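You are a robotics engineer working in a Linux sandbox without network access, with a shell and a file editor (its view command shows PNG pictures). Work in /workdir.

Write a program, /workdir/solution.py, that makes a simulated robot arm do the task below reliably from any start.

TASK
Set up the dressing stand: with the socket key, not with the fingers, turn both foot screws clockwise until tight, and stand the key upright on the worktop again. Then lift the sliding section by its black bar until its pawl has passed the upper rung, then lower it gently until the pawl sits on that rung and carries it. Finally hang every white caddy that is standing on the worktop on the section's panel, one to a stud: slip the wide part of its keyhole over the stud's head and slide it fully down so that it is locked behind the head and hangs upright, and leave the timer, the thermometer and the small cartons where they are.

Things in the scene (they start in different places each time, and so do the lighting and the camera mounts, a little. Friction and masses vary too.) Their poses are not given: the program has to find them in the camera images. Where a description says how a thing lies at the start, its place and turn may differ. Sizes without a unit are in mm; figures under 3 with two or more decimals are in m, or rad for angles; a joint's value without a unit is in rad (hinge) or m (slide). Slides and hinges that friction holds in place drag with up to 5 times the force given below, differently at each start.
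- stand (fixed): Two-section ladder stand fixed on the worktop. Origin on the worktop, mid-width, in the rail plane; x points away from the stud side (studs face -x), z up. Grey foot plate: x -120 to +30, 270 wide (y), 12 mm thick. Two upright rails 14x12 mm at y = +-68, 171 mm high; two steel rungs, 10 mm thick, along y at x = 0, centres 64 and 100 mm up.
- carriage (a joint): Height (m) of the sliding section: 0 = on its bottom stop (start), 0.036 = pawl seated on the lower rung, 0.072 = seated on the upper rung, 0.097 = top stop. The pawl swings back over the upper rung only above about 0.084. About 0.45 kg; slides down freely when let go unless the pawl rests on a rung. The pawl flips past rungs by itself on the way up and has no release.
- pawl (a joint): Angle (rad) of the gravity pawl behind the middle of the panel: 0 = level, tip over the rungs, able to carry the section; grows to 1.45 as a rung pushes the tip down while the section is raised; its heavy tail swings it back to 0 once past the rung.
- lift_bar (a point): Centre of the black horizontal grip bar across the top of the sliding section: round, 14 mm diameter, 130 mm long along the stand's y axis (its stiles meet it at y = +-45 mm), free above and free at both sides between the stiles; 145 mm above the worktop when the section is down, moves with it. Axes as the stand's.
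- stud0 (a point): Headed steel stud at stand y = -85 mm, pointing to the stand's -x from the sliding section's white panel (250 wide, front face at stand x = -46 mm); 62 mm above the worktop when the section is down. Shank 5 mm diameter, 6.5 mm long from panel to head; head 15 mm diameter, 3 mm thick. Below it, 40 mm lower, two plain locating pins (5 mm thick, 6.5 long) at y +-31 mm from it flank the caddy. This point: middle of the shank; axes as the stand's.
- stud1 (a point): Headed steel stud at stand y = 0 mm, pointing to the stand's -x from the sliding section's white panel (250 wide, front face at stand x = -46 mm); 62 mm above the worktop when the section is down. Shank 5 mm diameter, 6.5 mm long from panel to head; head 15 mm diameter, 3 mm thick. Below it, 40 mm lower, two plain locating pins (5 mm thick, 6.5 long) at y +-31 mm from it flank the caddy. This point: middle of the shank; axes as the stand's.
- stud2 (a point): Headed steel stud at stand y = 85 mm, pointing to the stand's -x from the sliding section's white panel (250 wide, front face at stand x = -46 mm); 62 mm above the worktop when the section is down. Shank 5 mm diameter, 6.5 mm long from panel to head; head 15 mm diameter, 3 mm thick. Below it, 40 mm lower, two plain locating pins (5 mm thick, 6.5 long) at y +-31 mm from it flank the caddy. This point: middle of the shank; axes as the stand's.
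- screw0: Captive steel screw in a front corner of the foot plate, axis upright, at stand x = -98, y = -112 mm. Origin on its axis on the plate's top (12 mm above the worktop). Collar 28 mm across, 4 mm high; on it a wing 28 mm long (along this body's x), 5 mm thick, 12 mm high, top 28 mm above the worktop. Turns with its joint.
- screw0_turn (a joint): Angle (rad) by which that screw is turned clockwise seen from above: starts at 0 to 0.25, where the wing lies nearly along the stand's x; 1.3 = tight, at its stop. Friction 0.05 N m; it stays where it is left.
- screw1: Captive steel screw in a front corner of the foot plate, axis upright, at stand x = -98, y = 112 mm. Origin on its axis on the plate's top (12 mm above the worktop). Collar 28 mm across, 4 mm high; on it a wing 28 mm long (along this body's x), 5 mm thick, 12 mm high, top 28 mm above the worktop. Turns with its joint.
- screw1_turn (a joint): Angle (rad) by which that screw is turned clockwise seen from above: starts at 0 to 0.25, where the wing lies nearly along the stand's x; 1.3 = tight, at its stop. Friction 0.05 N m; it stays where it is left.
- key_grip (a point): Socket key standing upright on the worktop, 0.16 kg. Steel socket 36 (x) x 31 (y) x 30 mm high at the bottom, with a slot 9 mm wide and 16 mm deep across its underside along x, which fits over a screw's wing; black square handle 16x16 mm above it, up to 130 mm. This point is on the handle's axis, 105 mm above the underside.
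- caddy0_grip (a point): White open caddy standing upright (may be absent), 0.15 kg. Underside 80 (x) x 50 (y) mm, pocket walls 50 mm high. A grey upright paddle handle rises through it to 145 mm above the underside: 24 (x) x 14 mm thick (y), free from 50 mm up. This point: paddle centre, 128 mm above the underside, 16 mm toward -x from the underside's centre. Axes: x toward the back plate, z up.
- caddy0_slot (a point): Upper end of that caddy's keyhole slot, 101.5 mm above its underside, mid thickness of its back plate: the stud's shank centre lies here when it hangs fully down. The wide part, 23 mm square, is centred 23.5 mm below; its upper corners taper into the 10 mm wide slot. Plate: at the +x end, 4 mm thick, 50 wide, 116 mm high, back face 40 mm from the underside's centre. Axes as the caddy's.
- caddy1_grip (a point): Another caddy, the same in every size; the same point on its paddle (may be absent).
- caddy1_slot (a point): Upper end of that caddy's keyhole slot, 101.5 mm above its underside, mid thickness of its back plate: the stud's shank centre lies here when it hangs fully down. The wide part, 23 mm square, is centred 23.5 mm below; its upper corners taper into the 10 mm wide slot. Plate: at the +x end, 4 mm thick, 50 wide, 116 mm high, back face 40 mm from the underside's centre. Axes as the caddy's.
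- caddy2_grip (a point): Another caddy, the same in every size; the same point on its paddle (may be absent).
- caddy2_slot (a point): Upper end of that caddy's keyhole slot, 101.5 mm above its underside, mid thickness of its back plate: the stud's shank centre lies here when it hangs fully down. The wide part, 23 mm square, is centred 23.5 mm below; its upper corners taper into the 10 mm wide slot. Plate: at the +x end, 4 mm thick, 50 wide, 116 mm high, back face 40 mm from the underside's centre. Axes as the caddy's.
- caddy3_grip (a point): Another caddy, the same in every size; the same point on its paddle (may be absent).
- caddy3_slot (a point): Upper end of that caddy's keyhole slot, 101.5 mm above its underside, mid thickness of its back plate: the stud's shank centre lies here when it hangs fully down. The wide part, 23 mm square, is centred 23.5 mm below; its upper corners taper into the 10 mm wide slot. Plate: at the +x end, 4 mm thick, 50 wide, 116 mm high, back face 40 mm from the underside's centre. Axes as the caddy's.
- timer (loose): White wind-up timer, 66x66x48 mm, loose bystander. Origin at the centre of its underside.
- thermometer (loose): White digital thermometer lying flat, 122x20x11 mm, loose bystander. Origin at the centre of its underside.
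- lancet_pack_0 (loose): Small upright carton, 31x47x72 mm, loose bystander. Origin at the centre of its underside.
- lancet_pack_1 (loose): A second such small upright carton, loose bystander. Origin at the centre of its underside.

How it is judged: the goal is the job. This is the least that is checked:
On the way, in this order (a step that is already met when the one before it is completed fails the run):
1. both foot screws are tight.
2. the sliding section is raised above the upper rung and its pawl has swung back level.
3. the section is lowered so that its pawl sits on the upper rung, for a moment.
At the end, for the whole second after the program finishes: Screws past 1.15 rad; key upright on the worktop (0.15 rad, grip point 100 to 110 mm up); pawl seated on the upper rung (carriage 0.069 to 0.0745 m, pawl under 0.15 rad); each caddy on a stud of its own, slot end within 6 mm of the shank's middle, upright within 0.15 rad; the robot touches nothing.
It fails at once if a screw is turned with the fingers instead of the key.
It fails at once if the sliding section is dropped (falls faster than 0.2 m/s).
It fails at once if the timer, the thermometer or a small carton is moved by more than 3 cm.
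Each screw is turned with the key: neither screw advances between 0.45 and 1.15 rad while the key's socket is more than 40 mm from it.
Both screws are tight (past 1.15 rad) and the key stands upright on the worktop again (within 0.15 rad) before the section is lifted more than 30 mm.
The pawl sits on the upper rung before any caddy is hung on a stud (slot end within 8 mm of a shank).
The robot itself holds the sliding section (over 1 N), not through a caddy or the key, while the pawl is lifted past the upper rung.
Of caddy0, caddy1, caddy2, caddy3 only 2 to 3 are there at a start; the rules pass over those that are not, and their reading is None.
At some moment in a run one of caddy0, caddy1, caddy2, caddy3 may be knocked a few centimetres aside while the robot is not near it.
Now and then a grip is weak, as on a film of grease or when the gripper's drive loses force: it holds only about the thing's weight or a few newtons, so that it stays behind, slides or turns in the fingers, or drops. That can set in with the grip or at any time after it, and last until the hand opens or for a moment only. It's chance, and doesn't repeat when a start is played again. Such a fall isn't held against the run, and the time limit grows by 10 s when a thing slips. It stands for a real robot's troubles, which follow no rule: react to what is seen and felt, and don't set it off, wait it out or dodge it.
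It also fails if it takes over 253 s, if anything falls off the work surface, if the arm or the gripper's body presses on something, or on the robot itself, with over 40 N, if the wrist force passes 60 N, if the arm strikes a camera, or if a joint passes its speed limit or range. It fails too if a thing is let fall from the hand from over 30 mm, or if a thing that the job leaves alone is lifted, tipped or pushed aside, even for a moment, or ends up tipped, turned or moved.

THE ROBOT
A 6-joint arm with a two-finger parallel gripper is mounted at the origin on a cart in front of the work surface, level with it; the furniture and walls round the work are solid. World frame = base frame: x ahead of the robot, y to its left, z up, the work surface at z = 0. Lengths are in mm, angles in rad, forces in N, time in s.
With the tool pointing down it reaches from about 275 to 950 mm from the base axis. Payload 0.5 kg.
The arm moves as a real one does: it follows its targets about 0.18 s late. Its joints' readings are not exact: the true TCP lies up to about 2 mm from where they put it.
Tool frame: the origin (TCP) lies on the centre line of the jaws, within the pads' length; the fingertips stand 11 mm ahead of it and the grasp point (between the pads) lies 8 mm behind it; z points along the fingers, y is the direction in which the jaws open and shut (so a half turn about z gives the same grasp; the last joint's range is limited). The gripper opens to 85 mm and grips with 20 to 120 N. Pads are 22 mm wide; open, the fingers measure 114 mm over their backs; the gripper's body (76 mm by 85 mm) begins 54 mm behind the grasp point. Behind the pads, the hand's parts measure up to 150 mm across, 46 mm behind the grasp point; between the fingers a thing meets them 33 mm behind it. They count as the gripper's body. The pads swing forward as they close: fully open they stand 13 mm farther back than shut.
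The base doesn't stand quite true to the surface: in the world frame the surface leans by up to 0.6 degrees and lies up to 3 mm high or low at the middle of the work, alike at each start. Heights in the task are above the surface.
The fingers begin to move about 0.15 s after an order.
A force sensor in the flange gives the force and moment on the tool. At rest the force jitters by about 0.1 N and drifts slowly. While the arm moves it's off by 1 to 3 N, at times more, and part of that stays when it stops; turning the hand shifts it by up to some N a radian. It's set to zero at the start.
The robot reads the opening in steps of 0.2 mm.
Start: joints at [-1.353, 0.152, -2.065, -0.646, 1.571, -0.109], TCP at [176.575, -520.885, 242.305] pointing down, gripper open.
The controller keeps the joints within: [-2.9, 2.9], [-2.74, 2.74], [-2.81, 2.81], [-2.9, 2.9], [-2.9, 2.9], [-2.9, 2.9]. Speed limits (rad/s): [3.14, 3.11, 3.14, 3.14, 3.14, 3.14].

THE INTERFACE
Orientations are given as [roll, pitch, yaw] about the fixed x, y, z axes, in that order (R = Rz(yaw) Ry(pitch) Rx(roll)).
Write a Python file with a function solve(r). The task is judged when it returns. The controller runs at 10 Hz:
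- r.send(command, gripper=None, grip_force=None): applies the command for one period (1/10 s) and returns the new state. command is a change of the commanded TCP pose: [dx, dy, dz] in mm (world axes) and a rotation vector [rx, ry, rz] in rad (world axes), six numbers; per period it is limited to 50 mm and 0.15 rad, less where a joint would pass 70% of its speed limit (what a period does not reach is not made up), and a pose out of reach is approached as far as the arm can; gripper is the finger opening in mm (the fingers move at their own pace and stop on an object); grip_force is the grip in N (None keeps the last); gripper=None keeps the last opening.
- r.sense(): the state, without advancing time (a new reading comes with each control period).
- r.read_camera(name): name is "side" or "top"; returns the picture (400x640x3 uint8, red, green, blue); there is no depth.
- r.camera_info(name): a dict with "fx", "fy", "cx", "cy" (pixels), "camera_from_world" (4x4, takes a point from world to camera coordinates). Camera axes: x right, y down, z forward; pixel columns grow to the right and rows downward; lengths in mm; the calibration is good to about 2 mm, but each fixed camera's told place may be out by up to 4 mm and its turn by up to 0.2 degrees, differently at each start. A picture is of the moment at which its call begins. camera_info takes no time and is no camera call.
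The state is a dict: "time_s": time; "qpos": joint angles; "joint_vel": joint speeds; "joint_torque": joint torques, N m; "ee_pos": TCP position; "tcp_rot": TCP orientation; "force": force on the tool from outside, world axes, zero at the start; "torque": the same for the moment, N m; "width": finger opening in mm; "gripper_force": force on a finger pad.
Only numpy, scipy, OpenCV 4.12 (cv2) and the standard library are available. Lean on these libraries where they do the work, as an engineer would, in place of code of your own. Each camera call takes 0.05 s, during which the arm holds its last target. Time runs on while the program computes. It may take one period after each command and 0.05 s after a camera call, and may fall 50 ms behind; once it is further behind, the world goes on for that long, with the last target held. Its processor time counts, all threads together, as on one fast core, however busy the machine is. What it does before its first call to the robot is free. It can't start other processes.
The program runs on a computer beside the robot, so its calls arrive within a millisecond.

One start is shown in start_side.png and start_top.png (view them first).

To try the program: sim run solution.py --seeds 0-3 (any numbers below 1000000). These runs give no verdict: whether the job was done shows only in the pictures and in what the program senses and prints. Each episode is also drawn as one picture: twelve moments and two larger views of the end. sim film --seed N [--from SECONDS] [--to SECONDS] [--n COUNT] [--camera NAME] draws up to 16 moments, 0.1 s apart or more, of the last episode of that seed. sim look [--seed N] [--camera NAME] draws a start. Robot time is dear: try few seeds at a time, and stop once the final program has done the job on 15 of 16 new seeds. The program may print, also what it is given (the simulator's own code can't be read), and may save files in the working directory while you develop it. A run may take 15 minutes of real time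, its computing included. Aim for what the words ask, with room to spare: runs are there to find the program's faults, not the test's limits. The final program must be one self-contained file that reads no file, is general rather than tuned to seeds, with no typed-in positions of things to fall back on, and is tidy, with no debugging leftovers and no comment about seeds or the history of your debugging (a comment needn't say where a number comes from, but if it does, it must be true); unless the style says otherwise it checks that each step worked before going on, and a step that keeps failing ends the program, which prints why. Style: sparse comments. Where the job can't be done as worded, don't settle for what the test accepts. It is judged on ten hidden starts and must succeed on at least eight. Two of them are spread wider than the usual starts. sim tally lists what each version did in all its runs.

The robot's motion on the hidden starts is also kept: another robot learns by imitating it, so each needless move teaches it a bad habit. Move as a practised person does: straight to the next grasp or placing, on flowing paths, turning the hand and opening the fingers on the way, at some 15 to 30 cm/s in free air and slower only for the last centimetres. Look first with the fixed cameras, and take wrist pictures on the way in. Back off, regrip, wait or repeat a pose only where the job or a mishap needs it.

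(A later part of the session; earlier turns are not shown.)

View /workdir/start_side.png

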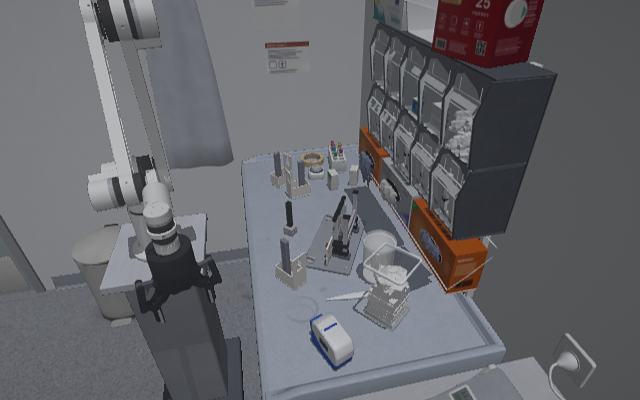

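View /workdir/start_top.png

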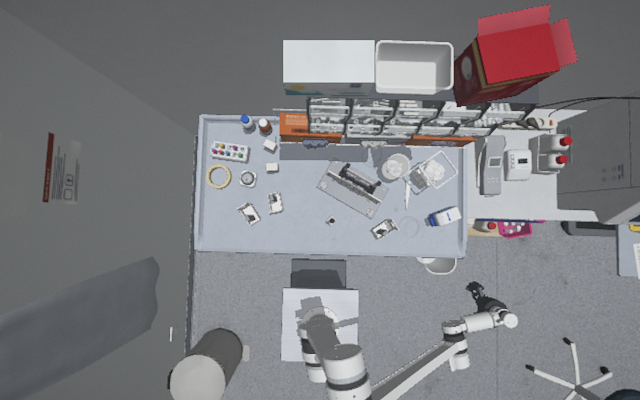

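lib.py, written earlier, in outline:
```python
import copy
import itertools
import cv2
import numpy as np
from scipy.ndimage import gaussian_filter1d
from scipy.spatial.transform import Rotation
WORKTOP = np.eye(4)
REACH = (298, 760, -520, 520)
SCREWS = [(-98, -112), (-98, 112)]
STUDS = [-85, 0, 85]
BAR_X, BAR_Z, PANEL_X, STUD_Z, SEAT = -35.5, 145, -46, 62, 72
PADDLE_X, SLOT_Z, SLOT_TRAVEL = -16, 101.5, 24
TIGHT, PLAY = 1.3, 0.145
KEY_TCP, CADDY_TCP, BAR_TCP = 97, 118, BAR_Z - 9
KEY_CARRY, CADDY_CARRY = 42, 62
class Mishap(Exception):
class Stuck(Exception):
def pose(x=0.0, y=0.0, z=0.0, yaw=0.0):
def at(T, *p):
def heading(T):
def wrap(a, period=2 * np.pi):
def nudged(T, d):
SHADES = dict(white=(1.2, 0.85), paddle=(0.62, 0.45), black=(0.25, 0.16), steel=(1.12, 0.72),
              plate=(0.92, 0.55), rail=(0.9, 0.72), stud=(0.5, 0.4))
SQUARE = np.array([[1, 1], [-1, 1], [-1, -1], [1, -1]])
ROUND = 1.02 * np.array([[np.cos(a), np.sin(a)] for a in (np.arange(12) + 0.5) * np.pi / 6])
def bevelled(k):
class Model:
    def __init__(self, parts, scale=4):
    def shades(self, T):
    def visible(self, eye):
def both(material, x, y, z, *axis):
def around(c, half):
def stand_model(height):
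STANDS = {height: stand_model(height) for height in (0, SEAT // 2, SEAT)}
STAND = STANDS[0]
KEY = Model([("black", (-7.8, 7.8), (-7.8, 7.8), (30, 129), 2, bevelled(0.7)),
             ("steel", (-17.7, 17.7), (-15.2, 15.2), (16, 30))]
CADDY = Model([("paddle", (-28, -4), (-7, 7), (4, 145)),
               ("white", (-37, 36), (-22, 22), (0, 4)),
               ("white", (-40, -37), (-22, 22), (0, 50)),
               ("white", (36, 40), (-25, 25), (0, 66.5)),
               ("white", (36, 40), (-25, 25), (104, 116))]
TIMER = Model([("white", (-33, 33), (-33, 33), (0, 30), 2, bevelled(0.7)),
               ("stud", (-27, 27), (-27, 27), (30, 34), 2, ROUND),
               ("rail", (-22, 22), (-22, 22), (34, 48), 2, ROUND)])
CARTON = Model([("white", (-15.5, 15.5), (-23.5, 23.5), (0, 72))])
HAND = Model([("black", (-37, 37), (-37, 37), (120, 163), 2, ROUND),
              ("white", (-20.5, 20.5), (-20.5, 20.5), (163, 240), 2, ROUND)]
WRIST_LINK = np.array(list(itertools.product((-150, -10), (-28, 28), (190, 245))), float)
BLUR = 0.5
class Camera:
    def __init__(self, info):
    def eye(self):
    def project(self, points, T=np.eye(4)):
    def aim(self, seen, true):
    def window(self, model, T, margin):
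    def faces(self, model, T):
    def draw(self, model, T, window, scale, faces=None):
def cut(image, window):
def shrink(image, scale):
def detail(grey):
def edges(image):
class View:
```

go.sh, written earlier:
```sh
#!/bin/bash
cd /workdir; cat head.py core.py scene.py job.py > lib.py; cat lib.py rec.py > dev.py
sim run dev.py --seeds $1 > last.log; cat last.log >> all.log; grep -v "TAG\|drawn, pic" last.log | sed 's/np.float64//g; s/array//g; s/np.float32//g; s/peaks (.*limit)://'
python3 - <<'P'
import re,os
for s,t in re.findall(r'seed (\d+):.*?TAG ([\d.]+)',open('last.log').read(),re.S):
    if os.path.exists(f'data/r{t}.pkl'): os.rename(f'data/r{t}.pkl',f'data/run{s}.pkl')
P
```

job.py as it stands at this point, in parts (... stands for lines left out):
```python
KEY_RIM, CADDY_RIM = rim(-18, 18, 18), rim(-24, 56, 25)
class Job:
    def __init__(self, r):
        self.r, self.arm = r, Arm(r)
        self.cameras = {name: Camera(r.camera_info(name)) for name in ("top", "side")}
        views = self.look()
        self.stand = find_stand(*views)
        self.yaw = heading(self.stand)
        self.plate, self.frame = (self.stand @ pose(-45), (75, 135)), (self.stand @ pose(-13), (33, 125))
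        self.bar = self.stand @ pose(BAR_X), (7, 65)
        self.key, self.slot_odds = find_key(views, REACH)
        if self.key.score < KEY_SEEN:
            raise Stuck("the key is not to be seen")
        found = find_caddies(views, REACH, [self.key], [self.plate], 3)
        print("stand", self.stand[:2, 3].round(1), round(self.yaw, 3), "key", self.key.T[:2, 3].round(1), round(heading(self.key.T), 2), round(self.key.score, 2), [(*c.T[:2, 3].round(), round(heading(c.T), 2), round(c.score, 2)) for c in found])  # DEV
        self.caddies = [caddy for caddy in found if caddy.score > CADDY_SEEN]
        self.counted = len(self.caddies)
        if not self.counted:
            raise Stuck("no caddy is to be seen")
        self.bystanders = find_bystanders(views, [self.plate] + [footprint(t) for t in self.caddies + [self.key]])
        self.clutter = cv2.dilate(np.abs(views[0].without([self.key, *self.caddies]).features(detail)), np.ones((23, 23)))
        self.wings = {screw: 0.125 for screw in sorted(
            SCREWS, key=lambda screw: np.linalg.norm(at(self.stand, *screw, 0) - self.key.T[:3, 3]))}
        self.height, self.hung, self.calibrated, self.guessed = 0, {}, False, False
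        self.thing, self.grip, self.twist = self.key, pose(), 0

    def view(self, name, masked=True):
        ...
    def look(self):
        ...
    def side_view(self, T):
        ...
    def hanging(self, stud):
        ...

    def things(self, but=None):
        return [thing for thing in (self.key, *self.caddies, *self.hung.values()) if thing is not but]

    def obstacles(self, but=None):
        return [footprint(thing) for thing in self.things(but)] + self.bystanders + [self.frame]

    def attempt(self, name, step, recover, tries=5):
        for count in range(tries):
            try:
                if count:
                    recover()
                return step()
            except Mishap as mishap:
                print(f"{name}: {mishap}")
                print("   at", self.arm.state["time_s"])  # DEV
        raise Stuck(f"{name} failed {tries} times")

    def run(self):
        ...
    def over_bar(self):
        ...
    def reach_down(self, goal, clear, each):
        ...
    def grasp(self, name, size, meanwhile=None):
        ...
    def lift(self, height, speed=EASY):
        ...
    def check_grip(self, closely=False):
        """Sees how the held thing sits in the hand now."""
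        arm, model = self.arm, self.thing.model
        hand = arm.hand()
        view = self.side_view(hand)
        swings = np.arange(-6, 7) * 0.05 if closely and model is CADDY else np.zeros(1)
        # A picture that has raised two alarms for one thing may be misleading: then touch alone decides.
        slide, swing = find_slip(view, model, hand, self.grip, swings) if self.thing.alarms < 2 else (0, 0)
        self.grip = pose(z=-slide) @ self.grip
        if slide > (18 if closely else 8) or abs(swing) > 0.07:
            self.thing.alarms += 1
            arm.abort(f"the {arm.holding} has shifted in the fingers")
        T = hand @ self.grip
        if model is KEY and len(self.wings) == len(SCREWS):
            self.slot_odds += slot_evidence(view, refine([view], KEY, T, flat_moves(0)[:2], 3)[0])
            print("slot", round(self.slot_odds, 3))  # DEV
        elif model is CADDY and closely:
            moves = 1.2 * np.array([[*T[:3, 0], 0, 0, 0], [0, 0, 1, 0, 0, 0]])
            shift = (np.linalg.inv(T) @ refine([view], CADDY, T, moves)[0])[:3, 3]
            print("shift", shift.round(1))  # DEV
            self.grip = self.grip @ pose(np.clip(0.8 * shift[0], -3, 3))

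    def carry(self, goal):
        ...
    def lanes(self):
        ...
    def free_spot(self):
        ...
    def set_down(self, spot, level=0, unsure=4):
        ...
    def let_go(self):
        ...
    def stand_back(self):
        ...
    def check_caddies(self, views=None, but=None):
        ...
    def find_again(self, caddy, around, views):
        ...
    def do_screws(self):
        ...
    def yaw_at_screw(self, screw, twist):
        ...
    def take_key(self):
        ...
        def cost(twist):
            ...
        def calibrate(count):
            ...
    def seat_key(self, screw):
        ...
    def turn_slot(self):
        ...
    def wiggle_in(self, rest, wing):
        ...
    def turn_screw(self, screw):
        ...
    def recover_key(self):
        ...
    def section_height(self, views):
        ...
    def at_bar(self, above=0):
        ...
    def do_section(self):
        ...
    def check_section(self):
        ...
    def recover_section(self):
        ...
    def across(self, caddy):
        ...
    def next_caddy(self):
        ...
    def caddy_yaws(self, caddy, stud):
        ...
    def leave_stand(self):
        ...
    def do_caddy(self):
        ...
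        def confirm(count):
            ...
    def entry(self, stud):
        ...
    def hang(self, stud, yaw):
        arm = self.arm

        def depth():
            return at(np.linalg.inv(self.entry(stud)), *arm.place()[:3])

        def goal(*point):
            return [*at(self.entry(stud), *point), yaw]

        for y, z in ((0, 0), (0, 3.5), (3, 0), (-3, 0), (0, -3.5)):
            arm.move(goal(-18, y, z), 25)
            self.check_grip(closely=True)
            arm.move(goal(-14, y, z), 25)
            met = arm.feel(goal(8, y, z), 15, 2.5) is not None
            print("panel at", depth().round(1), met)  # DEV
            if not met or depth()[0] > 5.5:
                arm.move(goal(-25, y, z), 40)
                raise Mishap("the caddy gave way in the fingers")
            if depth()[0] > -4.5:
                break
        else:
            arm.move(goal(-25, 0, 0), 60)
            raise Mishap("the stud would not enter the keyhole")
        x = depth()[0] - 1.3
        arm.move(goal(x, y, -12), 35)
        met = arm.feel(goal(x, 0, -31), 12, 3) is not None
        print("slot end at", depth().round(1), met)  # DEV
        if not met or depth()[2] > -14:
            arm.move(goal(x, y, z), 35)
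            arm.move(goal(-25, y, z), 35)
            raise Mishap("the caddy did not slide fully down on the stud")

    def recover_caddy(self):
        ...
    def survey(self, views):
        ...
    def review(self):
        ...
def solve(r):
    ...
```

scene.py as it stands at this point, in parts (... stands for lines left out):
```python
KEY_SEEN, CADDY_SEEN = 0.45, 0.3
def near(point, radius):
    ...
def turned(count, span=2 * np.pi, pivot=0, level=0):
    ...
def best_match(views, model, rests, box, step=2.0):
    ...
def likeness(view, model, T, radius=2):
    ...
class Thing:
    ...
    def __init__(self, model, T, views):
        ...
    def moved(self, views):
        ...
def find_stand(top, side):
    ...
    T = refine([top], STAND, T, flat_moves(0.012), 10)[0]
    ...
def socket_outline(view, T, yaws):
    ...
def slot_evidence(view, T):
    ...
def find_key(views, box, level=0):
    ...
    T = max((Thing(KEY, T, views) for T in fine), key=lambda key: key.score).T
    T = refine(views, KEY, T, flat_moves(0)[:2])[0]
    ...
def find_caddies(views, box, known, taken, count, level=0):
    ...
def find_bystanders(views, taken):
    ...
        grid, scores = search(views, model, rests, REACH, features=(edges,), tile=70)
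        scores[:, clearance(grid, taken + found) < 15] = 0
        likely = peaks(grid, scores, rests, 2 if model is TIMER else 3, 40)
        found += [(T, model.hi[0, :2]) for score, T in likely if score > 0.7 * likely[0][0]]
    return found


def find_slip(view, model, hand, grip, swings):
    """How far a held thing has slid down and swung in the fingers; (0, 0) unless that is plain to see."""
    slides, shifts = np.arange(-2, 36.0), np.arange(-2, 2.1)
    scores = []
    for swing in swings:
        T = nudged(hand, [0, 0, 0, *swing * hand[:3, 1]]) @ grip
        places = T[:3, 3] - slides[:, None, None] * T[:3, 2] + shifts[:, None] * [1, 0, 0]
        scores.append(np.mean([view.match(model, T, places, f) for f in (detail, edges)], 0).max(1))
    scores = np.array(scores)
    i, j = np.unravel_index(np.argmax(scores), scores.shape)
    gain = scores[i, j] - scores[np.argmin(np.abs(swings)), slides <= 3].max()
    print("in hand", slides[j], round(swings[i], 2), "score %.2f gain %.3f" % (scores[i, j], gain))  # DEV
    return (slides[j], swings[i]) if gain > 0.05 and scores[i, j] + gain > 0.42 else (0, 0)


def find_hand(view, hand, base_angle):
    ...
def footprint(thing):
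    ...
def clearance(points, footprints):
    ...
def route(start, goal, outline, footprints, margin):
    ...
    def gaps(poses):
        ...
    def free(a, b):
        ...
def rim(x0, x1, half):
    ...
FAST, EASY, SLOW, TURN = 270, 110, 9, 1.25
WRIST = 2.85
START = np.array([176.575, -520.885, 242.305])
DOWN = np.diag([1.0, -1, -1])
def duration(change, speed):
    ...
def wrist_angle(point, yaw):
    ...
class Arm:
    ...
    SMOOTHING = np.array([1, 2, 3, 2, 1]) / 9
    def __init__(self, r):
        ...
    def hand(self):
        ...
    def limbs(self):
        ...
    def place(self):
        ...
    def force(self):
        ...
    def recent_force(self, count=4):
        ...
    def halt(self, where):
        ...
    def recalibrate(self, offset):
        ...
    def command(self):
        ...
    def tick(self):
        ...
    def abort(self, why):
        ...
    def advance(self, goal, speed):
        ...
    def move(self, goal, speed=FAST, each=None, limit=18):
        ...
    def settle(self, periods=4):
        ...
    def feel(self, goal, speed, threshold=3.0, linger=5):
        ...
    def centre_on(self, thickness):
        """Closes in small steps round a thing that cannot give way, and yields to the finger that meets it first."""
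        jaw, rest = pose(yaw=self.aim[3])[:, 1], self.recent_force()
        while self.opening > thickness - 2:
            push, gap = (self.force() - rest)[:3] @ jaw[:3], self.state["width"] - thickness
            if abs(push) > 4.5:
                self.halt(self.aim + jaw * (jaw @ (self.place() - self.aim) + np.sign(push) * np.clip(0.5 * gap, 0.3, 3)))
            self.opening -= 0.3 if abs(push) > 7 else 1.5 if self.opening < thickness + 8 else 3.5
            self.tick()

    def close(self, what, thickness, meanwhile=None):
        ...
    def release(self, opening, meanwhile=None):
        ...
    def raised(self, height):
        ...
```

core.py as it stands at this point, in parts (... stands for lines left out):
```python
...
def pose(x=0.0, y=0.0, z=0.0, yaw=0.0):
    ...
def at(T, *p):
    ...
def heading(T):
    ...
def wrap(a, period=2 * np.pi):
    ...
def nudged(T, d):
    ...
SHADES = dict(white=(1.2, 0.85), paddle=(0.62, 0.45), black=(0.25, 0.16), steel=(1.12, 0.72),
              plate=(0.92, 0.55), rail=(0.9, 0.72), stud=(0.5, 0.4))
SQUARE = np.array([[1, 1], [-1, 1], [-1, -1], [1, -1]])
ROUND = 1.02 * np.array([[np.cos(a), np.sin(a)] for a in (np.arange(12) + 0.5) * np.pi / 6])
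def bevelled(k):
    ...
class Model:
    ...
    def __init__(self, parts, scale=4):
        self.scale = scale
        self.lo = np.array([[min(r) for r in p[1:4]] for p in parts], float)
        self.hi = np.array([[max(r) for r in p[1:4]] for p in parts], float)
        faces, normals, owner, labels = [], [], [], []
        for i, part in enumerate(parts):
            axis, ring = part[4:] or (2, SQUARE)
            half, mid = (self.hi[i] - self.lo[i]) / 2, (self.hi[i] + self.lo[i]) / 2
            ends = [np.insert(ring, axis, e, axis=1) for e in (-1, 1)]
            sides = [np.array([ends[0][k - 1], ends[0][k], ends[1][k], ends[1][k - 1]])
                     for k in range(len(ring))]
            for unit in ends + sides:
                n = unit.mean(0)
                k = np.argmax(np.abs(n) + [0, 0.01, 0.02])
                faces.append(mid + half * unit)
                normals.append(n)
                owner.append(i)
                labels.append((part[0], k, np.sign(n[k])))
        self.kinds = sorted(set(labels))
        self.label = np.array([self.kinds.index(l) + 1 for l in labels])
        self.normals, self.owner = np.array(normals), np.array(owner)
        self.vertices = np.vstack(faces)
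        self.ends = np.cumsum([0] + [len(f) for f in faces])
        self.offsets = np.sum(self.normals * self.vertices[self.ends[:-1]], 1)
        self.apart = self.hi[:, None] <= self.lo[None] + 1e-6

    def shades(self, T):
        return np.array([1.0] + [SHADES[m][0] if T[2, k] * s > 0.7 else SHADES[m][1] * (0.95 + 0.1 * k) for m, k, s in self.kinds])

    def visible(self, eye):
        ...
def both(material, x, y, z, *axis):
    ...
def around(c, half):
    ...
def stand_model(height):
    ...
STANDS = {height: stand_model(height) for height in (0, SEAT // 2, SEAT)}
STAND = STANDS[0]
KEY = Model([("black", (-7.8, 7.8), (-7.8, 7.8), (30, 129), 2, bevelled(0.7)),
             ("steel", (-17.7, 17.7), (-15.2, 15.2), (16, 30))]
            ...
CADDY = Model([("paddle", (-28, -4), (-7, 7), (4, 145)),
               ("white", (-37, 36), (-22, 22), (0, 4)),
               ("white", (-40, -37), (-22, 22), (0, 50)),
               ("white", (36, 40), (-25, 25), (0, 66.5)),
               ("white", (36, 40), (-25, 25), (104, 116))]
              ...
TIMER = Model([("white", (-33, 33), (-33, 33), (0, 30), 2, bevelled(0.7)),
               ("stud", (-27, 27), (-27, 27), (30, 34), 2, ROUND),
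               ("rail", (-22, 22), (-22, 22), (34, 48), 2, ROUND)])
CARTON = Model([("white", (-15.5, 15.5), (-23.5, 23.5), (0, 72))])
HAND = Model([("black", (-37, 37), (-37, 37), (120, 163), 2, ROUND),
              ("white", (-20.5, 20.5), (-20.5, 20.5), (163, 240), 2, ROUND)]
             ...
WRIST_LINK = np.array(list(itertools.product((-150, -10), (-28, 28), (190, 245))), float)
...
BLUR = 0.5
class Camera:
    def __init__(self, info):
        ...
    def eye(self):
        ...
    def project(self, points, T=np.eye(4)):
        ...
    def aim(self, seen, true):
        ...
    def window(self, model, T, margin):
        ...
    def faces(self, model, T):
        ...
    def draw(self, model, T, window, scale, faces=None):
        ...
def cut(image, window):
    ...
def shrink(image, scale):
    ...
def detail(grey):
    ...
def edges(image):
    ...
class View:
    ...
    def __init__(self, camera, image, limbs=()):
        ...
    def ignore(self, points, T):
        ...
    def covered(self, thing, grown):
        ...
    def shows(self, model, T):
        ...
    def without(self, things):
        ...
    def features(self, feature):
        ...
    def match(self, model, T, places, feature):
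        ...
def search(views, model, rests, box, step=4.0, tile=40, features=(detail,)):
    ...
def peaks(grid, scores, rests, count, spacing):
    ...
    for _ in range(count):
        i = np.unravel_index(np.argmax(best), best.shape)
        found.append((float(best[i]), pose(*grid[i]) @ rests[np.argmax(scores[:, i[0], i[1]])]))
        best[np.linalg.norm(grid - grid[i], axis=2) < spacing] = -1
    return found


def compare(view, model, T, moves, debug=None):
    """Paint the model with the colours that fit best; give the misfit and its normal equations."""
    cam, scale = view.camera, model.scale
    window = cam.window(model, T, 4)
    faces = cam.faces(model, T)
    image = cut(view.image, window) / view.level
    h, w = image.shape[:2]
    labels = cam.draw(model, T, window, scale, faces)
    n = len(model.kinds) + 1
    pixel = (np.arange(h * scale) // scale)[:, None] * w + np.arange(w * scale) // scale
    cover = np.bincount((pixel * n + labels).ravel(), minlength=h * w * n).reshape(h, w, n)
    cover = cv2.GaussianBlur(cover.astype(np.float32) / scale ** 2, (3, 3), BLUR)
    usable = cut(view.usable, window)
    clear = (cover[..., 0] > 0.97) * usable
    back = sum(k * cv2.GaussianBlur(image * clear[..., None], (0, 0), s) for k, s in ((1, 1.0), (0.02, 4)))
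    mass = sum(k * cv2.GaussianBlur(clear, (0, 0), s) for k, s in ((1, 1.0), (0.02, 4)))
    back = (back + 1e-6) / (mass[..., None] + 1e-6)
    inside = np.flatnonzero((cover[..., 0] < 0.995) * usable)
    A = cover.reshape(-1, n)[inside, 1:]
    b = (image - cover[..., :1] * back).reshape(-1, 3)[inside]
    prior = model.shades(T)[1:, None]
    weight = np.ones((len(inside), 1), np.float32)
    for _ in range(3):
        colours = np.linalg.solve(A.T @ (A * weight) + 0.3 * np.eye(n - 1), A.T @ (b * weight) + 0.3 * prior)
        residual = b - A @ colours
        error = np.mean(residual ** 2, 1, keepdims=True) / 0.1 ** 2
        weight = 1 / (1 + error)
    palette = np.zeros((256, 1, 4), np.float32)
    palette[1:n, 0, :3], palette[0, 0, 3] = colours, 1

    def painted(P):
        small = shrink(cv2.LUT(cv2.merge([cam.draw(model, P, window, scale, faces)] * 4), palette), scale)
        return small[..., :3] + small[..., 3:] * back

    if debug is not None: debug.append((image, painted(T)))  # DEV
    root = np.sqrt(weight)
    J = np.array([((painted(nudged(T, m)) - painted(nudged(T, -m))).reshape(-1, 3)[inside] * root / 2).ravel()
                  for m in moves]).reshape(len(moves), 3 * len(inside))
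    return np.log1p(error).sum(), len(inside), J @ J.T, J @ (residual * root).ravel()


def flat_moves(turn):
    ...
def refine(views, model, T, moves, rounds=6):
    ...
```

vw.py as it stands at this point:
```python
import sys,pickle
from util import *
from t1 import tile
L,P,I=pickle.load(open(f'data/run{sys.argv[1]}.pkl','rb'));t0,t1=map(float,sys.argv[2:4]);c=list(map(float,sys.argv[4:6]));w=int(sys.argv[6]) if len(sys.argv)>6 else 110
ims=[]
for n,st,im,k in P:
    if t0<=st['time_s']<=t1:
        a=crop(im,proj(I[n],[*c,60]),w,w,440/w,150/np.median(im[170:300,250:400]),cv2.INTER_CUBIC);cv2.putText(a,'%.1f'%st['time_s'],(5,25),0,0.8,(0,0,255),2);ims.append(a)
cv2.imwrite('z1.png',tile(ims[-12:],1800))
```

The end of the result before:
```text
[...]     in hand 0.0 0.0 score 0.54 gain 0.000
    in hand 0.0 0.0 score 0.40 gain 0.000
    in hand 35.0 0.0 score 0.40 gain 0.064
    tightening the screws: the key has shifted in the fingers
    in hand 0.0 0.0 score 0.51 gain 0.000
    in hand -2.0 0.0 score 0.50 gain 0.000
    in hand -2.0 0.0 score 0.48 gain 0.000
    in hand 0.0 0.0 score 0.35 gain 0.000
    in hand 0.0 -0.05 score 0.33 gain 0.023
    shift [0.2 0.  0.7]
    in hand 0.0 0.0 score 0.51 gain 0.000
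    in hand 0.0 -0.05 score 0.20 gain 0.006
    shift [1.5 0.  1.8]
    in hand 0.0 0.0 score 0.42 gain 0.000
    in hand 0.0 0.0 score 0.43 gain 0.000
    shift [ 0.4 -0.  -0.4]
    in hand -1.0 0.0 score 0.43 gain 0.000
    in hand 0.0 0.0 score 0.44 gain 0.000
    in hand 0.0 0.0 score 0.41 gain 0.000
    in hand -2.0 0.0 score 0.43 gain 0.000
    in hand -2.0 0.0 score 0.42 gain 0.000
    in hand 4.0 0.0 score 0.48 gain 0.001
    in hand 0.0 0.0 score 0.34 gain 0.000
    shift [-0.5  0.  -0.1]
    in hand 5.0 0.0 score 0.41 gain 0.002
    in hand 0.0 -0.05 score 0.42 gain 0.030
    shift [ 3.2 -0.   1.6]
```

```bash
cd /workdir; grep -B3 "has shifted" all.log | grep "in hand\|dip" | cut -c1-100; python3 - <<'E'
def sub(f,a,b):
    s=open(f).read(); assert s.count(a)==1,(f,a,s.count(a)); open(f,'w').write(s.replace(a,b))
sub('scene.py','''def find_slip(view, model, hand, grip, swings):''','''def find_slip(view, thing, hand, grip, swings):''')
sub('scene.py','''    slides, shifts = np.arange(-2, 36.0), np.arange(-2, 2.1)
''','''    lifted = (hand @ grip)[2, 3] - thing.T[2, 3]
    slides, shifts = np.arange(-2, np.clip(lifted + 3, 4, 36)), np.arange(-2, 2.1)
''')
sub('scene.py','view.match(model, T, places, f) for f','view.match(thing.model, T, places, f) for f')
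sub('job.py','find_slip(view, model, hand','find_slip(view, self.thing, hand')
sub('job.py','''goal(x, y, -12), 35)
        met = arm.feel(goal(x, 0, -31), 12, 3)''','''goal(x, y, -15), 35)
        met = arm.feel(goal(x, 0, -31), SLOW, 3)''')
E
./go.sh 18 "MODE=0" | cut -c1-200;  ./go.sh 19 "MODE=1" | cut -c1-200
```

```text
    in hand 35.0 0.0 score 0.39 gain 0.104
    in hand 35.0 0.0 score 0.39 gain 0.099
    in hand 35.0 0.0 score 0.41 gain 0.094
    in hand 35.0 0.0 score 0.44 gain 0.152
    in hand 35.0 0.0 score 0.40 gain 0.064
seed 18: ran (58.66 s, 5.76 s of it while the program computed)
   {'wrist_N': 22.49, 'joint_speed': 0.34}
    stand [601.4 -37. ] -0.094 key [ 421.  -155.8] 2.02 0.79 [((446.0), (-339.0), (-0.37), (0.68)), ((528.0), (207.0), (0.15), (0.58)), ((282.0), (252.0), (-1.76), (0.18))]
    INJECT key drop 6.9917
      force dip 7.2 0.0 19.529999999999998
      force dip 7.3 1.3 20.087999999999997
    in hand 16.0 0.0 score 0.52 gain 0.109
      force dip 7.4 0.1 20.087999999999997
    tightening the screws: the grip on the key went weak
       at 7.4417
    down [353.  47.] -1.1
    let go 0.38
    width 14.7 78
    stop at 1.551 torque 0.69 drag 0.221
    blocked at 27.5
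    in after 0.3
    seated [0.  0.3] 21.3
    stop at 1.455 torque 0.39 drag 0.06
    moved [ 446. -339.] [(([ 419., -379.]), ([0.59, 0.72]))]
    down [409. 162.] -0.3
    key stands 0.76 True
    panel at [-0.2 -0.1 -1. ] True
    slot end at [ -0.3  -0.2 -24.2] True
    INJECT caddy drop 49.3583
      force dip 49.6 0.0 17.483999999999998
      force dip 49.7 0.0 18.041999999999998
      force dip 49.8 0.0 18.041999999999998
    hanging a caddy: the grip on the caddy went weak
       at 49.7583
    hanging a caddy: the caddy slipped out of the fingers
       at 49.9583
    let go 0.07
    moved [ 419. -379.] [(([ 486., -228.]), ([0.24, 0.11]))]
    survey [(([282., 250.]), (0.19)), (([ 278., -301.]), (0.12))]
    survey [(([607., 134.]), (0.2)), (([282., 252.]), (0.18))]
    final {85: ([0.4 , 0.47])} [0.32 0.73]
    Stopped: a caddy is not standing on the worktop any more and could not be hung
1 run
seed 19: ran (68.83 s, 3.83 s of it while the program computed)
   {'wrist_N': 23.22, 'joint_speed': 0.48}
    numpy/_core/fromnumeric.py:3860: RuntimeWarning: Mean of empty slice.
      return _methods._mean(a, axis=axis, dtype=dtype,
    numpy/_core/_methods.py:144: RuntimeWarning: invalid value encountered in scalar divide
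      ret = ret.dtype.type(ret / rcount)
    stand [685.3  -5. ] -0.034 key [517.5  11.4] 0.14 0.78 [((483.0), (274.0), (0.16), (0.74)), ((438.0), (-229.0), (0.87), (0.72)), ((280.0), (163.0), (-1.69), (0.16))]
      force dip 9.2 15.8 15.81
      force dip 9.3 12.9 15.81
      force dip 9.4 12.2 15.81
    tightening the screws: the grip on the key went weak
       at 9.4333
    down [433.  79.] 2.0
    let go 0.37
    blocked at 27.8
    in after 2.9
    seated [-0.3 -3.3] 20.5
    INJECT turn 20.4833
      force dip 20.7 0.1 18.786
    tightening the screws: the key turned in the fingers
       at 20.6833
      force dip 20.8 0.1 18.971999999999998
      force dip 20.9 0.1 18.971999999999998
    tightening the screws: the grip on the key went weak
       at 20.8833
    down [590. 107.] 2.1
    let go 0.34
    width 16.0 78
      force dip 24.0 22.9 15.81
      force dip 24.1 22.0 15.81
      force dip 24.2 22.0 15.81
    tightening the screws: the grip on the key went weak
       at 24.2333
    down [590. 107.] -5.8
    let go 0.39
    stop at 1.571 torque 0.89 drag nan
    blocked at 25.7
    in after 0.4
    seated [-0.4 -0.2] 23.1
    stop at 1.493 torque 0.76 drag 0.239
    moved [ 438. -229.] [(([ 404., -246.]), ([nan, 0.7]))]
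    down [429. -41.] -2.1
    key stands 0.73 True
    panel at [-1.7  0.2 -1.1] True
    slot end at [ -1.7   0.2 -23.9] True
    panel at [-1.3 -0.  -0.8] True
    slot end at [ -1.4  -0.2 -24.6] True
    survey [(([277., 264.]), (0.11))]
    final {-85: ([0.42, 0.41]), 85: ([0.46, 0.43])} [0.56 0.72]
    Done: screws tight, key standing, section on the upper rung, 2 caddies hung.
1 run
```

```bash
cd /workdir; python3 - <<'E'
def sub(f,a,b):
    s=open(f).read(); assert s.count(a)==1,(f,a,s.count(a)); open(f,'w').write(s.replace(a,b))
sub('core.py','moves, debug=None):','moves):')
sub('core.py','    if debug is not None: debug.append((image, painted(T)))  # DEV\n','')
sub('job.py','tries=5','tries=7')
sub('core.py','''        return np.array([1.0] + [SHADES[m][0] if T[2, k] * s > 0.7 else SHADES[m][1] * (0.95 + 0.1 * k) for m, k, s in self.kinds])''','''        return np.array([1.0] + [SHADES[m][0] if T[2, k] * s > 0.7 else SHADES[m][1] * (0.95 + 0.1 * k)
                                 for m, k, s in self.kinds])''')
sub('job.py','''        self.clutter = cv2.dilate(np.abs(views[0].without([self.key, *self.caddies]).features(detail)), np.ones((23, 23)))
''','''        marks = views[0].without([self.key, *self.caddies]).features(detail)
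        self.clutter = cv2.dilate(np.abs(marks), np.ones((23, 23)))
''')
sub('scene.py','''                self.halt(self.aim + jaw * (jaw @ (self.place() - self.aim) + np.sign(push) * np.clip(0.5 * gap, 0.3, 3)))
''','''                shift = jaw @ (self.place() - self.aim) + np.sign(push) * np.clip(0.5 * gap, 0.3, 3)
                self.halt(self.aim + shift * jaw)
''')
sub('core.py','self.kinds.index(l) + 1 for l in labels','self.kinds.index(label) + 1 for label in labels')
sub('job.py','''            print(f"{name}: {mishap}")''','''            print(f"{name}: {mishap}")''')
E
cat > make.py <<'E'
import re
s=''.join(open(f).read() for f in ('head.py','core.py','scene.py','job.py'))
s=''.join(l for l in s.splitlines(True) if '# DEV' not in l)
s=re.sub(r'\n+(# -{20,} [\w ]+)\n+',r'\n\n\n\1\n\n',s)
s=re.sub(r'\n{4,}','\n\n\n',s)
open('solution.py','w').write(s)
E
python3 make.py; awk 'length>120{print FILENAME": "FNR}' solution.py; python3 -m pyflakes solution.py; python3 - <<'E'
import ast,re,collections
s=open('/workdir/solution.py').read(); t=ast.parse(s)
c=collections.Counter(re.findall(r'\w+',s))
for n in ast.walk(t):
    if isinstance(n,(ast.FunctionDef,ast.ClassDef)) and c[n.name]<2: print('unused',n.name)
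    if isinstance(n,(ast.Name,ast.Attribute)) and isinstance(n.ctx,ast.Store):
        k=getattr(n,'id',None) or n.attr
        if c[k]<2: print('unused',k)
    if isinstance(n,ast.FunctionDef):
        st={x.id for x in ast.walk(n) if isinstance(x,ast.Name) and isinstance(x.ctx,ast.Store)}|{a.arg for a in n.args.args}
        ld={x.id for x in ast.walk(n) if isinstance(x,ast.Name) and isinstance(x.ctx,ast.Load)}
        if st-ld-{'_'}: print(n.name,st-ld)
E
grep -n "#" solution.py; wc -l solution.py
```

```text
attempt {'self'}
17:# The worktop in the base frame: its lean was measured by touch, its height with the cameras.
40:# ---------------------------------------------------------------- geometry
67:# ---------------------------------------------------------------- models
69:# Rough brightness of a material's top and side faces, relative to the worktop.
189:# ---------------------------------------------------------------- vision
544:# ---------------------------------------------------------------- paths
591:# ---------------------------------------------------------------- arm
669:        # Staying within the controller's limits keeps `sent` equal to its commanded pose.
767:# ---------------------------------------------------------------- the job
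841:    # ------------------------------------------------------------ handling loose things
886:        # A picture that has raised two alarms for one thing may be misleading: then touch alone decides.
985:    # ------------------------------------------------------------ screws
1030:                # A camera's error of aim grows from the height of the hand down to the worktop.
1081:            # The joints stick, so the command leads by what the socket lags.
1135:    # ------------------------------------------------------------ sliding section
1181:    # ------------------------------------------------------------ caddies
1321 solution.py
```

```bash
cd /workdir; python3 - <<'E'
s=open('job.py').read()
s=s.replace("    def attempt(self, name,","    @staticmethod\n    def attempt(name,").replace('''                print("   at", self.arm.state["time_s"])  # DEV\n''','')
open('job.py','w').write(s)
E
python3 make.py; sim run solution.py --seeds 100-103 | tee -a final.log
cat > ends.py <<'E'
import sys,glob,cv2,numpy as np,os
rows=[]
for s in sys.argv[1:]:
    f=max(glob.glob(f'pics/film_*_{s}.png'),key=os.path.getmtime); a=cv2.imread(f)[675:]
    t=cv2.resize(a[140:290,200:410],None,fx=2.1,fy=2.1,interpolation=cv2.INTER_CUBIC); d=cv2.resize(a[160:310,825:1035],None,fx=2.1,fy=2.1,interpolation=cv2.INTER_CUBIC)
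    r=np.hstack([t,d]); r=np.clip(r*(150/np.median(t)),0,255).astype(np.uint8); cv2.putText(r,s,(5,25),0,.8,(0,0,255),2); rows.append(r)
if len(rows)%2: rows.append(rows[0]*0)
cv2.imwrite('z1.png',np.vstack([np.hstack(rows[i:i+2]) for i in range(0,len(rows),2)]))
E
python3 ends.py 100 101 102 103
```

View /workdir/z1.png

```text
seed 100: ran (54.47 s, 3.72 s of it while the program computed)
  peaks (forces smoothed over 0.04 s; joint_speed as a share of its limit): {'wrist_N': 20.21, 'joint_speed': 0.53}
  printed:
    Done: screws tight, key standing, section on the upper rung, 2 caddies hung.
seed 101: ran (63.27 s, 3.72 s of it while the program computed)
  peaks (forces smoothed over 0.04 s; joint_speed as a share of its limit): {'wrist_N': 20.01, 'joint_speed': 0.49}
  printed:
    Done: screws tight, key standing, section on the upper rung, 2 caddies hung.
seed 102: ran (142.63 s, 2.93 s of it while the program computed)
  peaks (forces smoothed over 0.04 s; joint_speed as a share of its limit): {'wrist_N': 23.21, 'joint_speed': 0.48}
  printed:
    hanging a caddy: the grip on the caddy went weak
    hanging a caddy: the stud would not enter the keyhole
    hanging a caddy: the stud would not enter the keyhole
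    hanging a caddy: the stud would not enter the keyhole
    hanging a caddy: the stud would not enter the keyhole
    hanging a caddy: the stud would not enter the keyhole
    hanging a caddy: the stud would not enter the keyhole
    Stopped: hanging a caddy failed 7 times
seed 103: ran (57.53 s, 3.62 s of it while the program computed)
  peaks (forces smoothed over 0.04 s; joint_speed as a share of its limit): {'wrist_N': 20.38, 'joint_speed': 0.41}
  printed:
    hanging a caddy: the grip on the caddy went weak
    Done: screws tight, key standing, section on the upper rung, 2 caddies hung.
seed 100 drawn, picture: /workdir/pics/film_82_100.png
seed 101 drawn, picture: /workdir/pics/film_82_101.png
seed 102 drawn, picture: /workdir/pics/film_82_102.png
seed 103 drawn, picture: /workdir/pics/film_82_103.png
4 run
```

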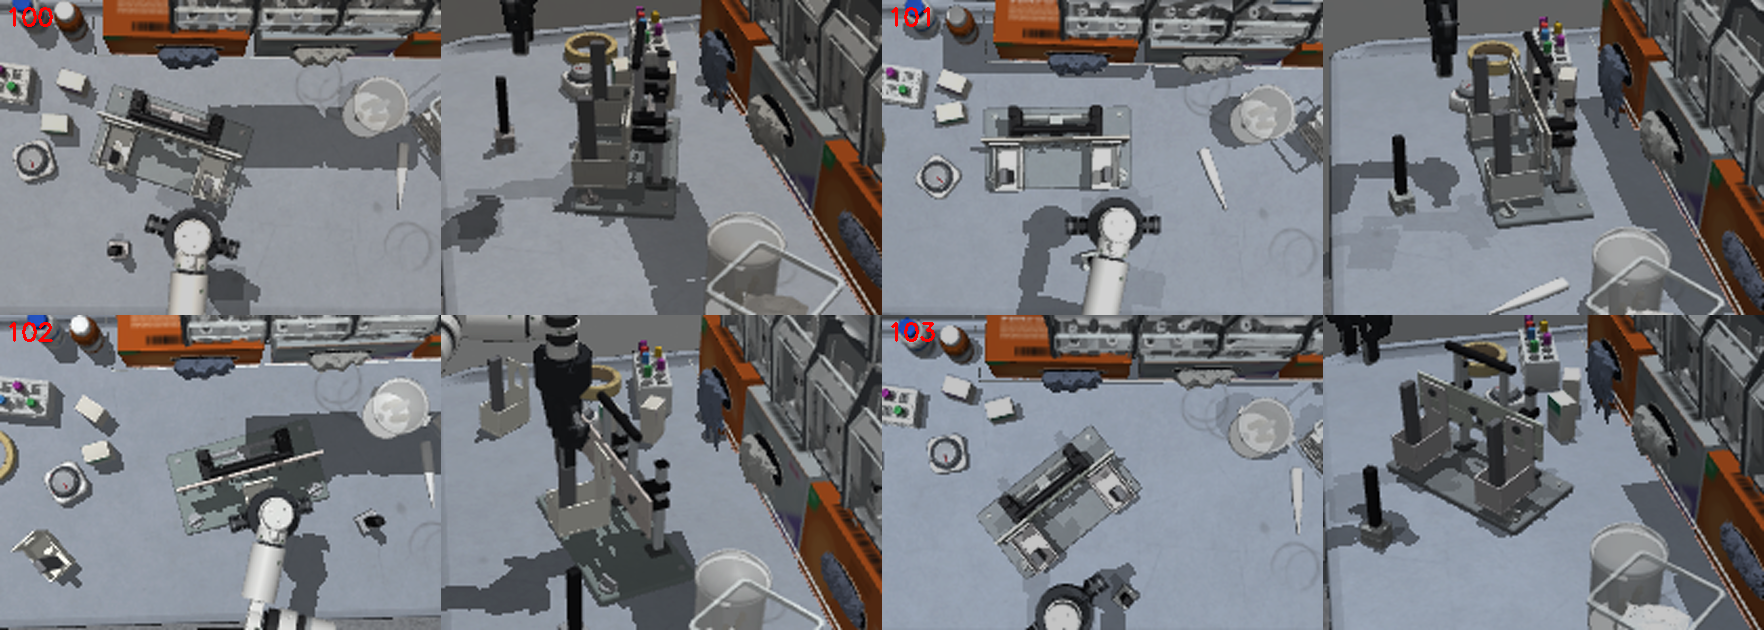

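```bash
cd /workdir; ./go.sh 102 "Job.attempt=staticmethod(lambda n,s,r,_a=Job.attempt:_a(n,s,r,2))" >/dev/null; cut -c1-220 last.log | sed 's/np.float64//g'; sim film --seed 102 --from 28 --to 44 --n 12 --camera side
```

```text
seed 102: ran (61.53 s, 2.33 s of it while the program computed)
  peaks (forces smoothed over 0.04 s; joint_speed as a share of its limit): {'wrist_N': 12.67, 'joint_speed': 0.48}
  printed:
    numpy/_core/fromnumeric.py:3860: RuntimeWarning: Mean of empty slice.
      return _methods._mean(a, axis=axis, dtype=dtype,
    numpy/_core/_methods.py:144: RuntimeWarning: invalid value encountered in scalar divide
      ret = ret.dtype.type(ret / rcount)
    stand [607.1 -25.4] 0.231 key [502.2 168.6] 0.84 0.61 [((398.0), (206.0), (-0.18), (0.51)), ((430.0), (333.0), (0.64), (0.5)), (np.float
    hand [[4.3, 2.7], [4.3, 2.8], [4.3, 3.0]]
    width 15.1 78
    in hand 5.0 0.0 score 0.43 gain 0.004
    slot 0.02
    in hand 5.0 0.0 score 0.52 gain 0.007
    slot 0.03
    blocked at 27.8
    slot turned
    in hand 9.0 0.0 score 0.48 gain 0.026
    slot 0.219
    blocked at 27.8
    slot turned
    in hand 4.0 0.0 score 0.47 gain 0.004
    slot 0.267
    blocked at 27.8
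    in after 4.6
    seated [-0.3  4.2] 20.4
    stop at 1.517 torque 0.83 drag nan
    in hand 4.0 0.0 score 0.46 gain 0.001
    in hand 6.0 0.0 score 0.38 gain 0.013
    blocked at 27.8
    tightening the screws: the key would not go over the wing
    down [ 473. -242.] -0.3
    let go 0.42
    width 15.1 78
    in hand 8.0 0.0 score 0.48 gain 0.017
    in hand 5.0 0.0 score 0.42 gain 0.014
    blocked at 27.3
    tightening the screws: the key would not go over the wing
    Stopped: tightening the screws failed 2 times
    TAG 1425.43
seed 102 drawn, picture: /workdir/pics/film_83_102.png
1 run
picture: /workdir/pics/part_2_102.png
```

```bash
cd /workdir; cat > st.py <<'E'
import sys,pickle
from lib import *
L,P,I=pickle.load(open(f'data/run{sys.argv[1]}.pkl','rb'))
V=[View(Camera(I[n]),p[2]) for n,p in zip(('top','side'),P)]
top,side=V
rests = [pose(yaw=a) for a in np.arange(-1.2, 1.21, 0.1)]
score, T = peaks(*search([top], STAND, rests, (420, 800, -280, 280), tile=70), rests, 1, 1)[0]
f=lambda T:(T[:2,3].round(1),round(heading(T),3))
print(score,f(T)); T,e=refine([top], STAND, T, flat_moves(0.012), 10); print(f(T),e)
sc,A = best_match([side], STAND, [pose(yaw=heading(T))], near(T[:2, 3], 26)); print(sc,f(A))
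A,e=refine([side], STAND, A, flat_moves(0.012), 10);print(f(A),e)
rows=[]
for v,X,raw in ((top,T,P[0][2]),(side,A,P[1][2])):
    w=v.camera.window(STAND,X,8); k=8
    im=cv2.resize(cut(raw,w)[...,::-1],None,fx=k,fy=k,interpolation=cv2.INTER_CUBIC); im=np.clip(im*(170/v.level),0,255).astype(np.uint8)
    lab=v.camera.draw(STAND,X,w,k); o=im.copy(); o[cv2.morphologyEx(lab,cv2.MORPH_GRADIENT,np.ones((2,2)))>0]=(0,0,255)
    rows.append(np.hstack([im,o]))
W=max(r.shape[1] for r in rows); cv2.imwrite('z1.png',np.vstack([np.pad(r,((0,0),(0,W-r.shape[1]),(0,0))) for r in rows]))
E
python3 st.py 102
```

View /workdir/z1.png

```text
0.37837857007980347 (array([612., -32.]), np.float64(0.2))
(array([607.4, -25.4]), np.float64(0.238)) 1.009776409976909
0.5546150803565979 (array([599.4, -31.4]), np.float64(0.238))
(array([600. , -31.3]), np.float64(0.229)) 0.6136821620136876
```

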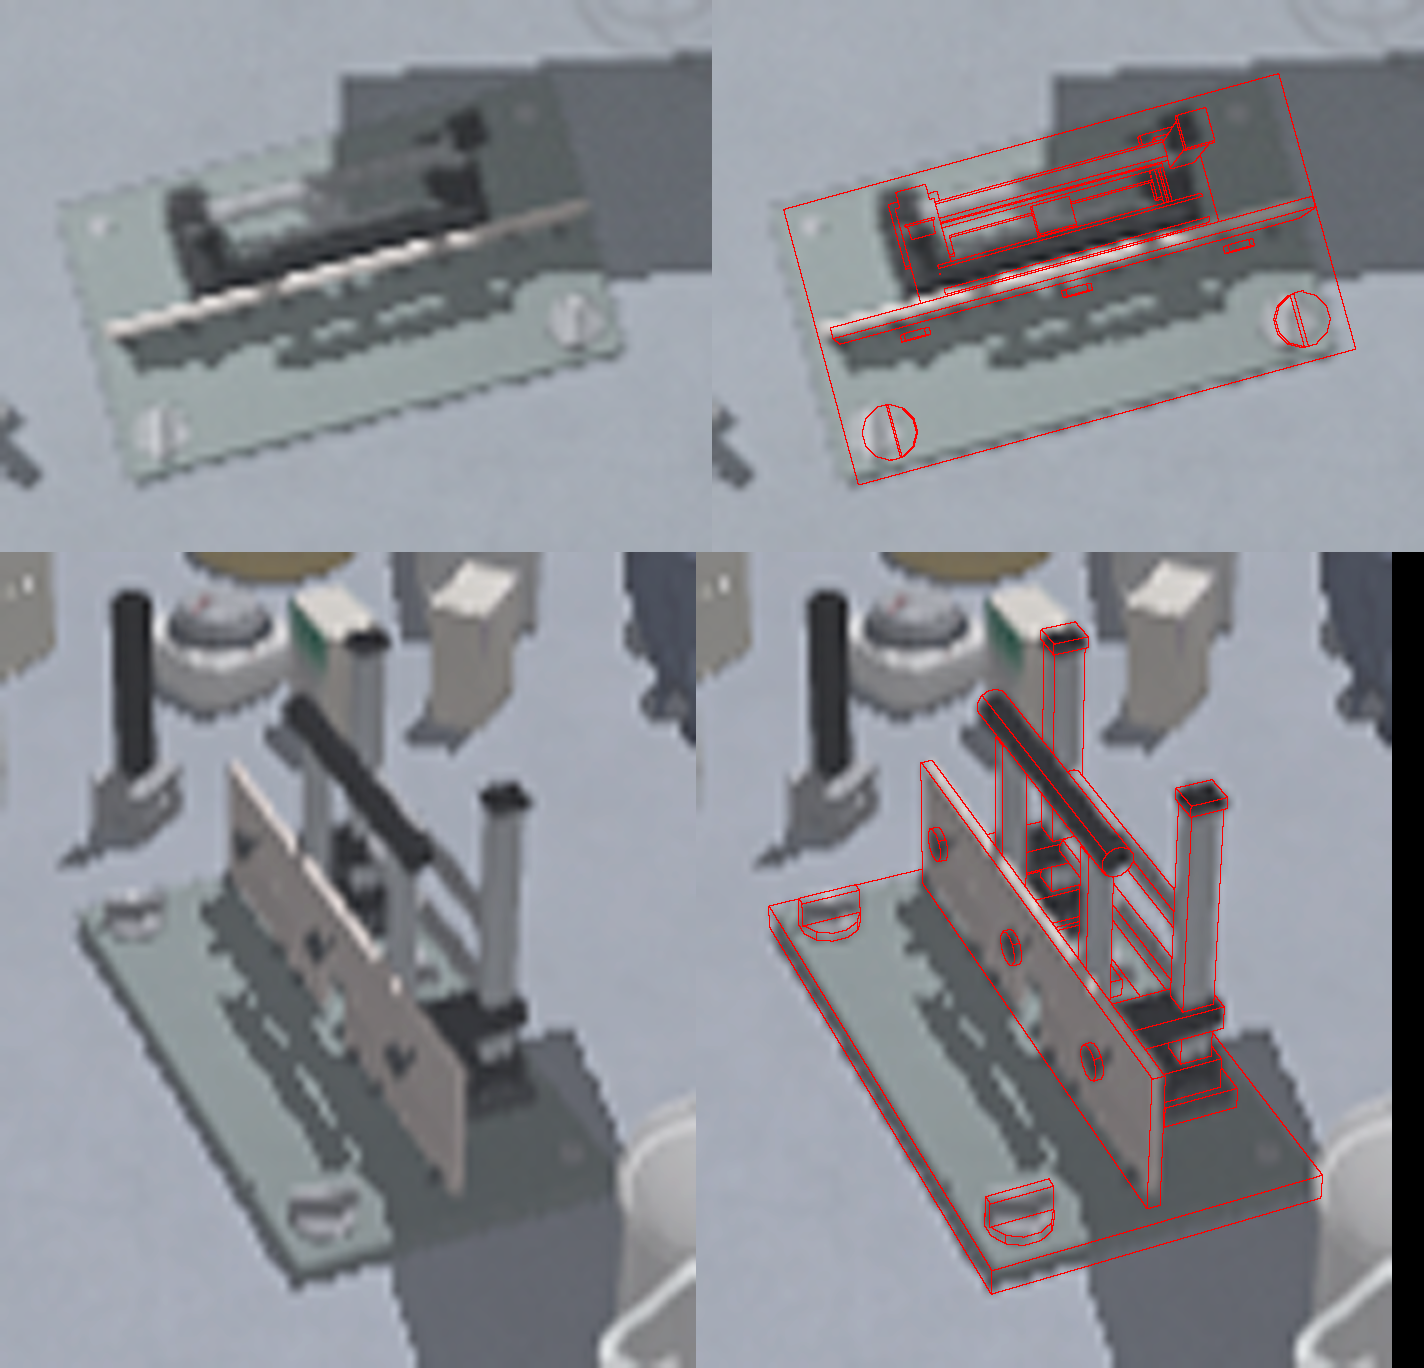

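```bash
cd /workdir; cat t6.py | head -30; ls data | tr '\n' ' '; nproc
cat > sf.py <<'E'
import sys,pickle,glob,time
from lib import *
def load(f):
    d=pickle.load(open(f,'rb'))
    if 'run' in f: return [View(Camera(d[2][n]),p[2]) for n,p in zip(('top','side'),d[1])]
    return d
print(type(load('data/d0.pkl'))); d=load('data/d0.pkl'); print(d.keys() if hasattr(d,'keys') else [type(x) for x in d])
E
python3 sf.py; cat util.py | head -30
```

```text
from lib import *
from util import load
from t1 import tile
from multiprocessing import Pool
import io,contextlib,time
class R:
    def __init__(s,k): s.d=load(k)
    def sense(s): return s.d['s']
    def camera_info(s,n): return s.d[n+'_i']
    def read_camera(s,n): return s.d[n]
def one(k):
    r=R(k);t=time.process_time()
    with contextlib.redirect_stdout(io.StringIO()): j=Job(r)
    t=time.process_time()-t;V=j.look()
    f=find_caddies(V,REACH,j.key,[j.plate],4)
    im=np.clip(V[0].image[105:265,185:475,::-1]*170/V[0].level,0,255).astype(np.uint8);im=cv2.resize(im,None,fx=1.3,fy=1.3)
    for T,h in j.obstacles():
        uv=(j.cameras['top'].project(np.c_[SQUARE*h,[0]*4],T)-[185,105])*1.3;cv2.polylines(im,[uv.astype(np.int32)],1,(0,0,255))
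    cv2.putText(im,str(k),(5,25),0,0.8,(0,0,255),2)
    return '%d k%.2f '%(k,j.key.score)+' '.join('%.2f'%c.score for c in f)+" b%d"%len(j.bystanders),im
with Pool(4) as p: X=p.map(one,range(48))
print(' | '.join(x[0] for x in X));cv2.imwrite('z1.png',tile([x[1] for x in X],1920))
d0.pkl d1.pkl d10.pkl d11.pkl d12.pkl d13.pkl d14.pkl d15.pkl d16.pkl d17.pkl d18.pkl d19.pkl d2.pkl d20.pkl d21.pkl d22.pkl d23.pkl d24.pkl d25.pkl d26.pkl d27.pkl d28.pkl d29.pkl d3.pkl d30.pkl d31.pkl d32.pkl d33.pkl d34.pkl d35.pkl d36.pkl d37.pkl d38.pkl d39.pkl d4.pkl d40.pkl d41.pkl d42.pkl d43.pkl d44.pkl d45.pkl d46.pkl d47.pkl d5.pkl d6.pkl d7.pkl d8.pkl d9.pkl e1.pkl run0.pkl run1.pkl run10.pkl run102.pkl run11.pkl run12.pkl run13.pkl run14.pkl run15.pkl run16.pkl run17.pkl run18.pkl run19.pkl run2.pkl run3.pkl run4.pkl run5.pkl run6.pkl run7.pkl run8.pkl run9.pkl s000.pkl 4
<class 'dict'>
dict_keys(['side', 'side_i', 'top', 'top_i', 'side2', 'top2', 's'])
import pickle,cv2,numpy as np
def load(s): return pickle.load(open(f'/workdir/data/d{s}.pkl','rb'))
def proj(i,P):
    M=i['camera_from_world']; Q=np.asarray(P,float)@M[:3,:3].T+M[:3,3]
    return np.stack([i['fx']*Q[...,0]/Q[...,2]+i['cx'],i['fy']*Q[...,1]/Q[...,2]+i['cy']],-1)
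def crop(im,c,w,h,k,gain=1.0,interp=cv2.INTER_NEAREST):
    u,v=int(c[0]-w/2),int(c[1]-h/2)
    a=np.clip(im[v:v+h,u:u+w,::-1]*gain,0,255).astype(np.uint8)
    return cv2.resize(a,None,fx=k,fy=k,interpolation=interp)
```

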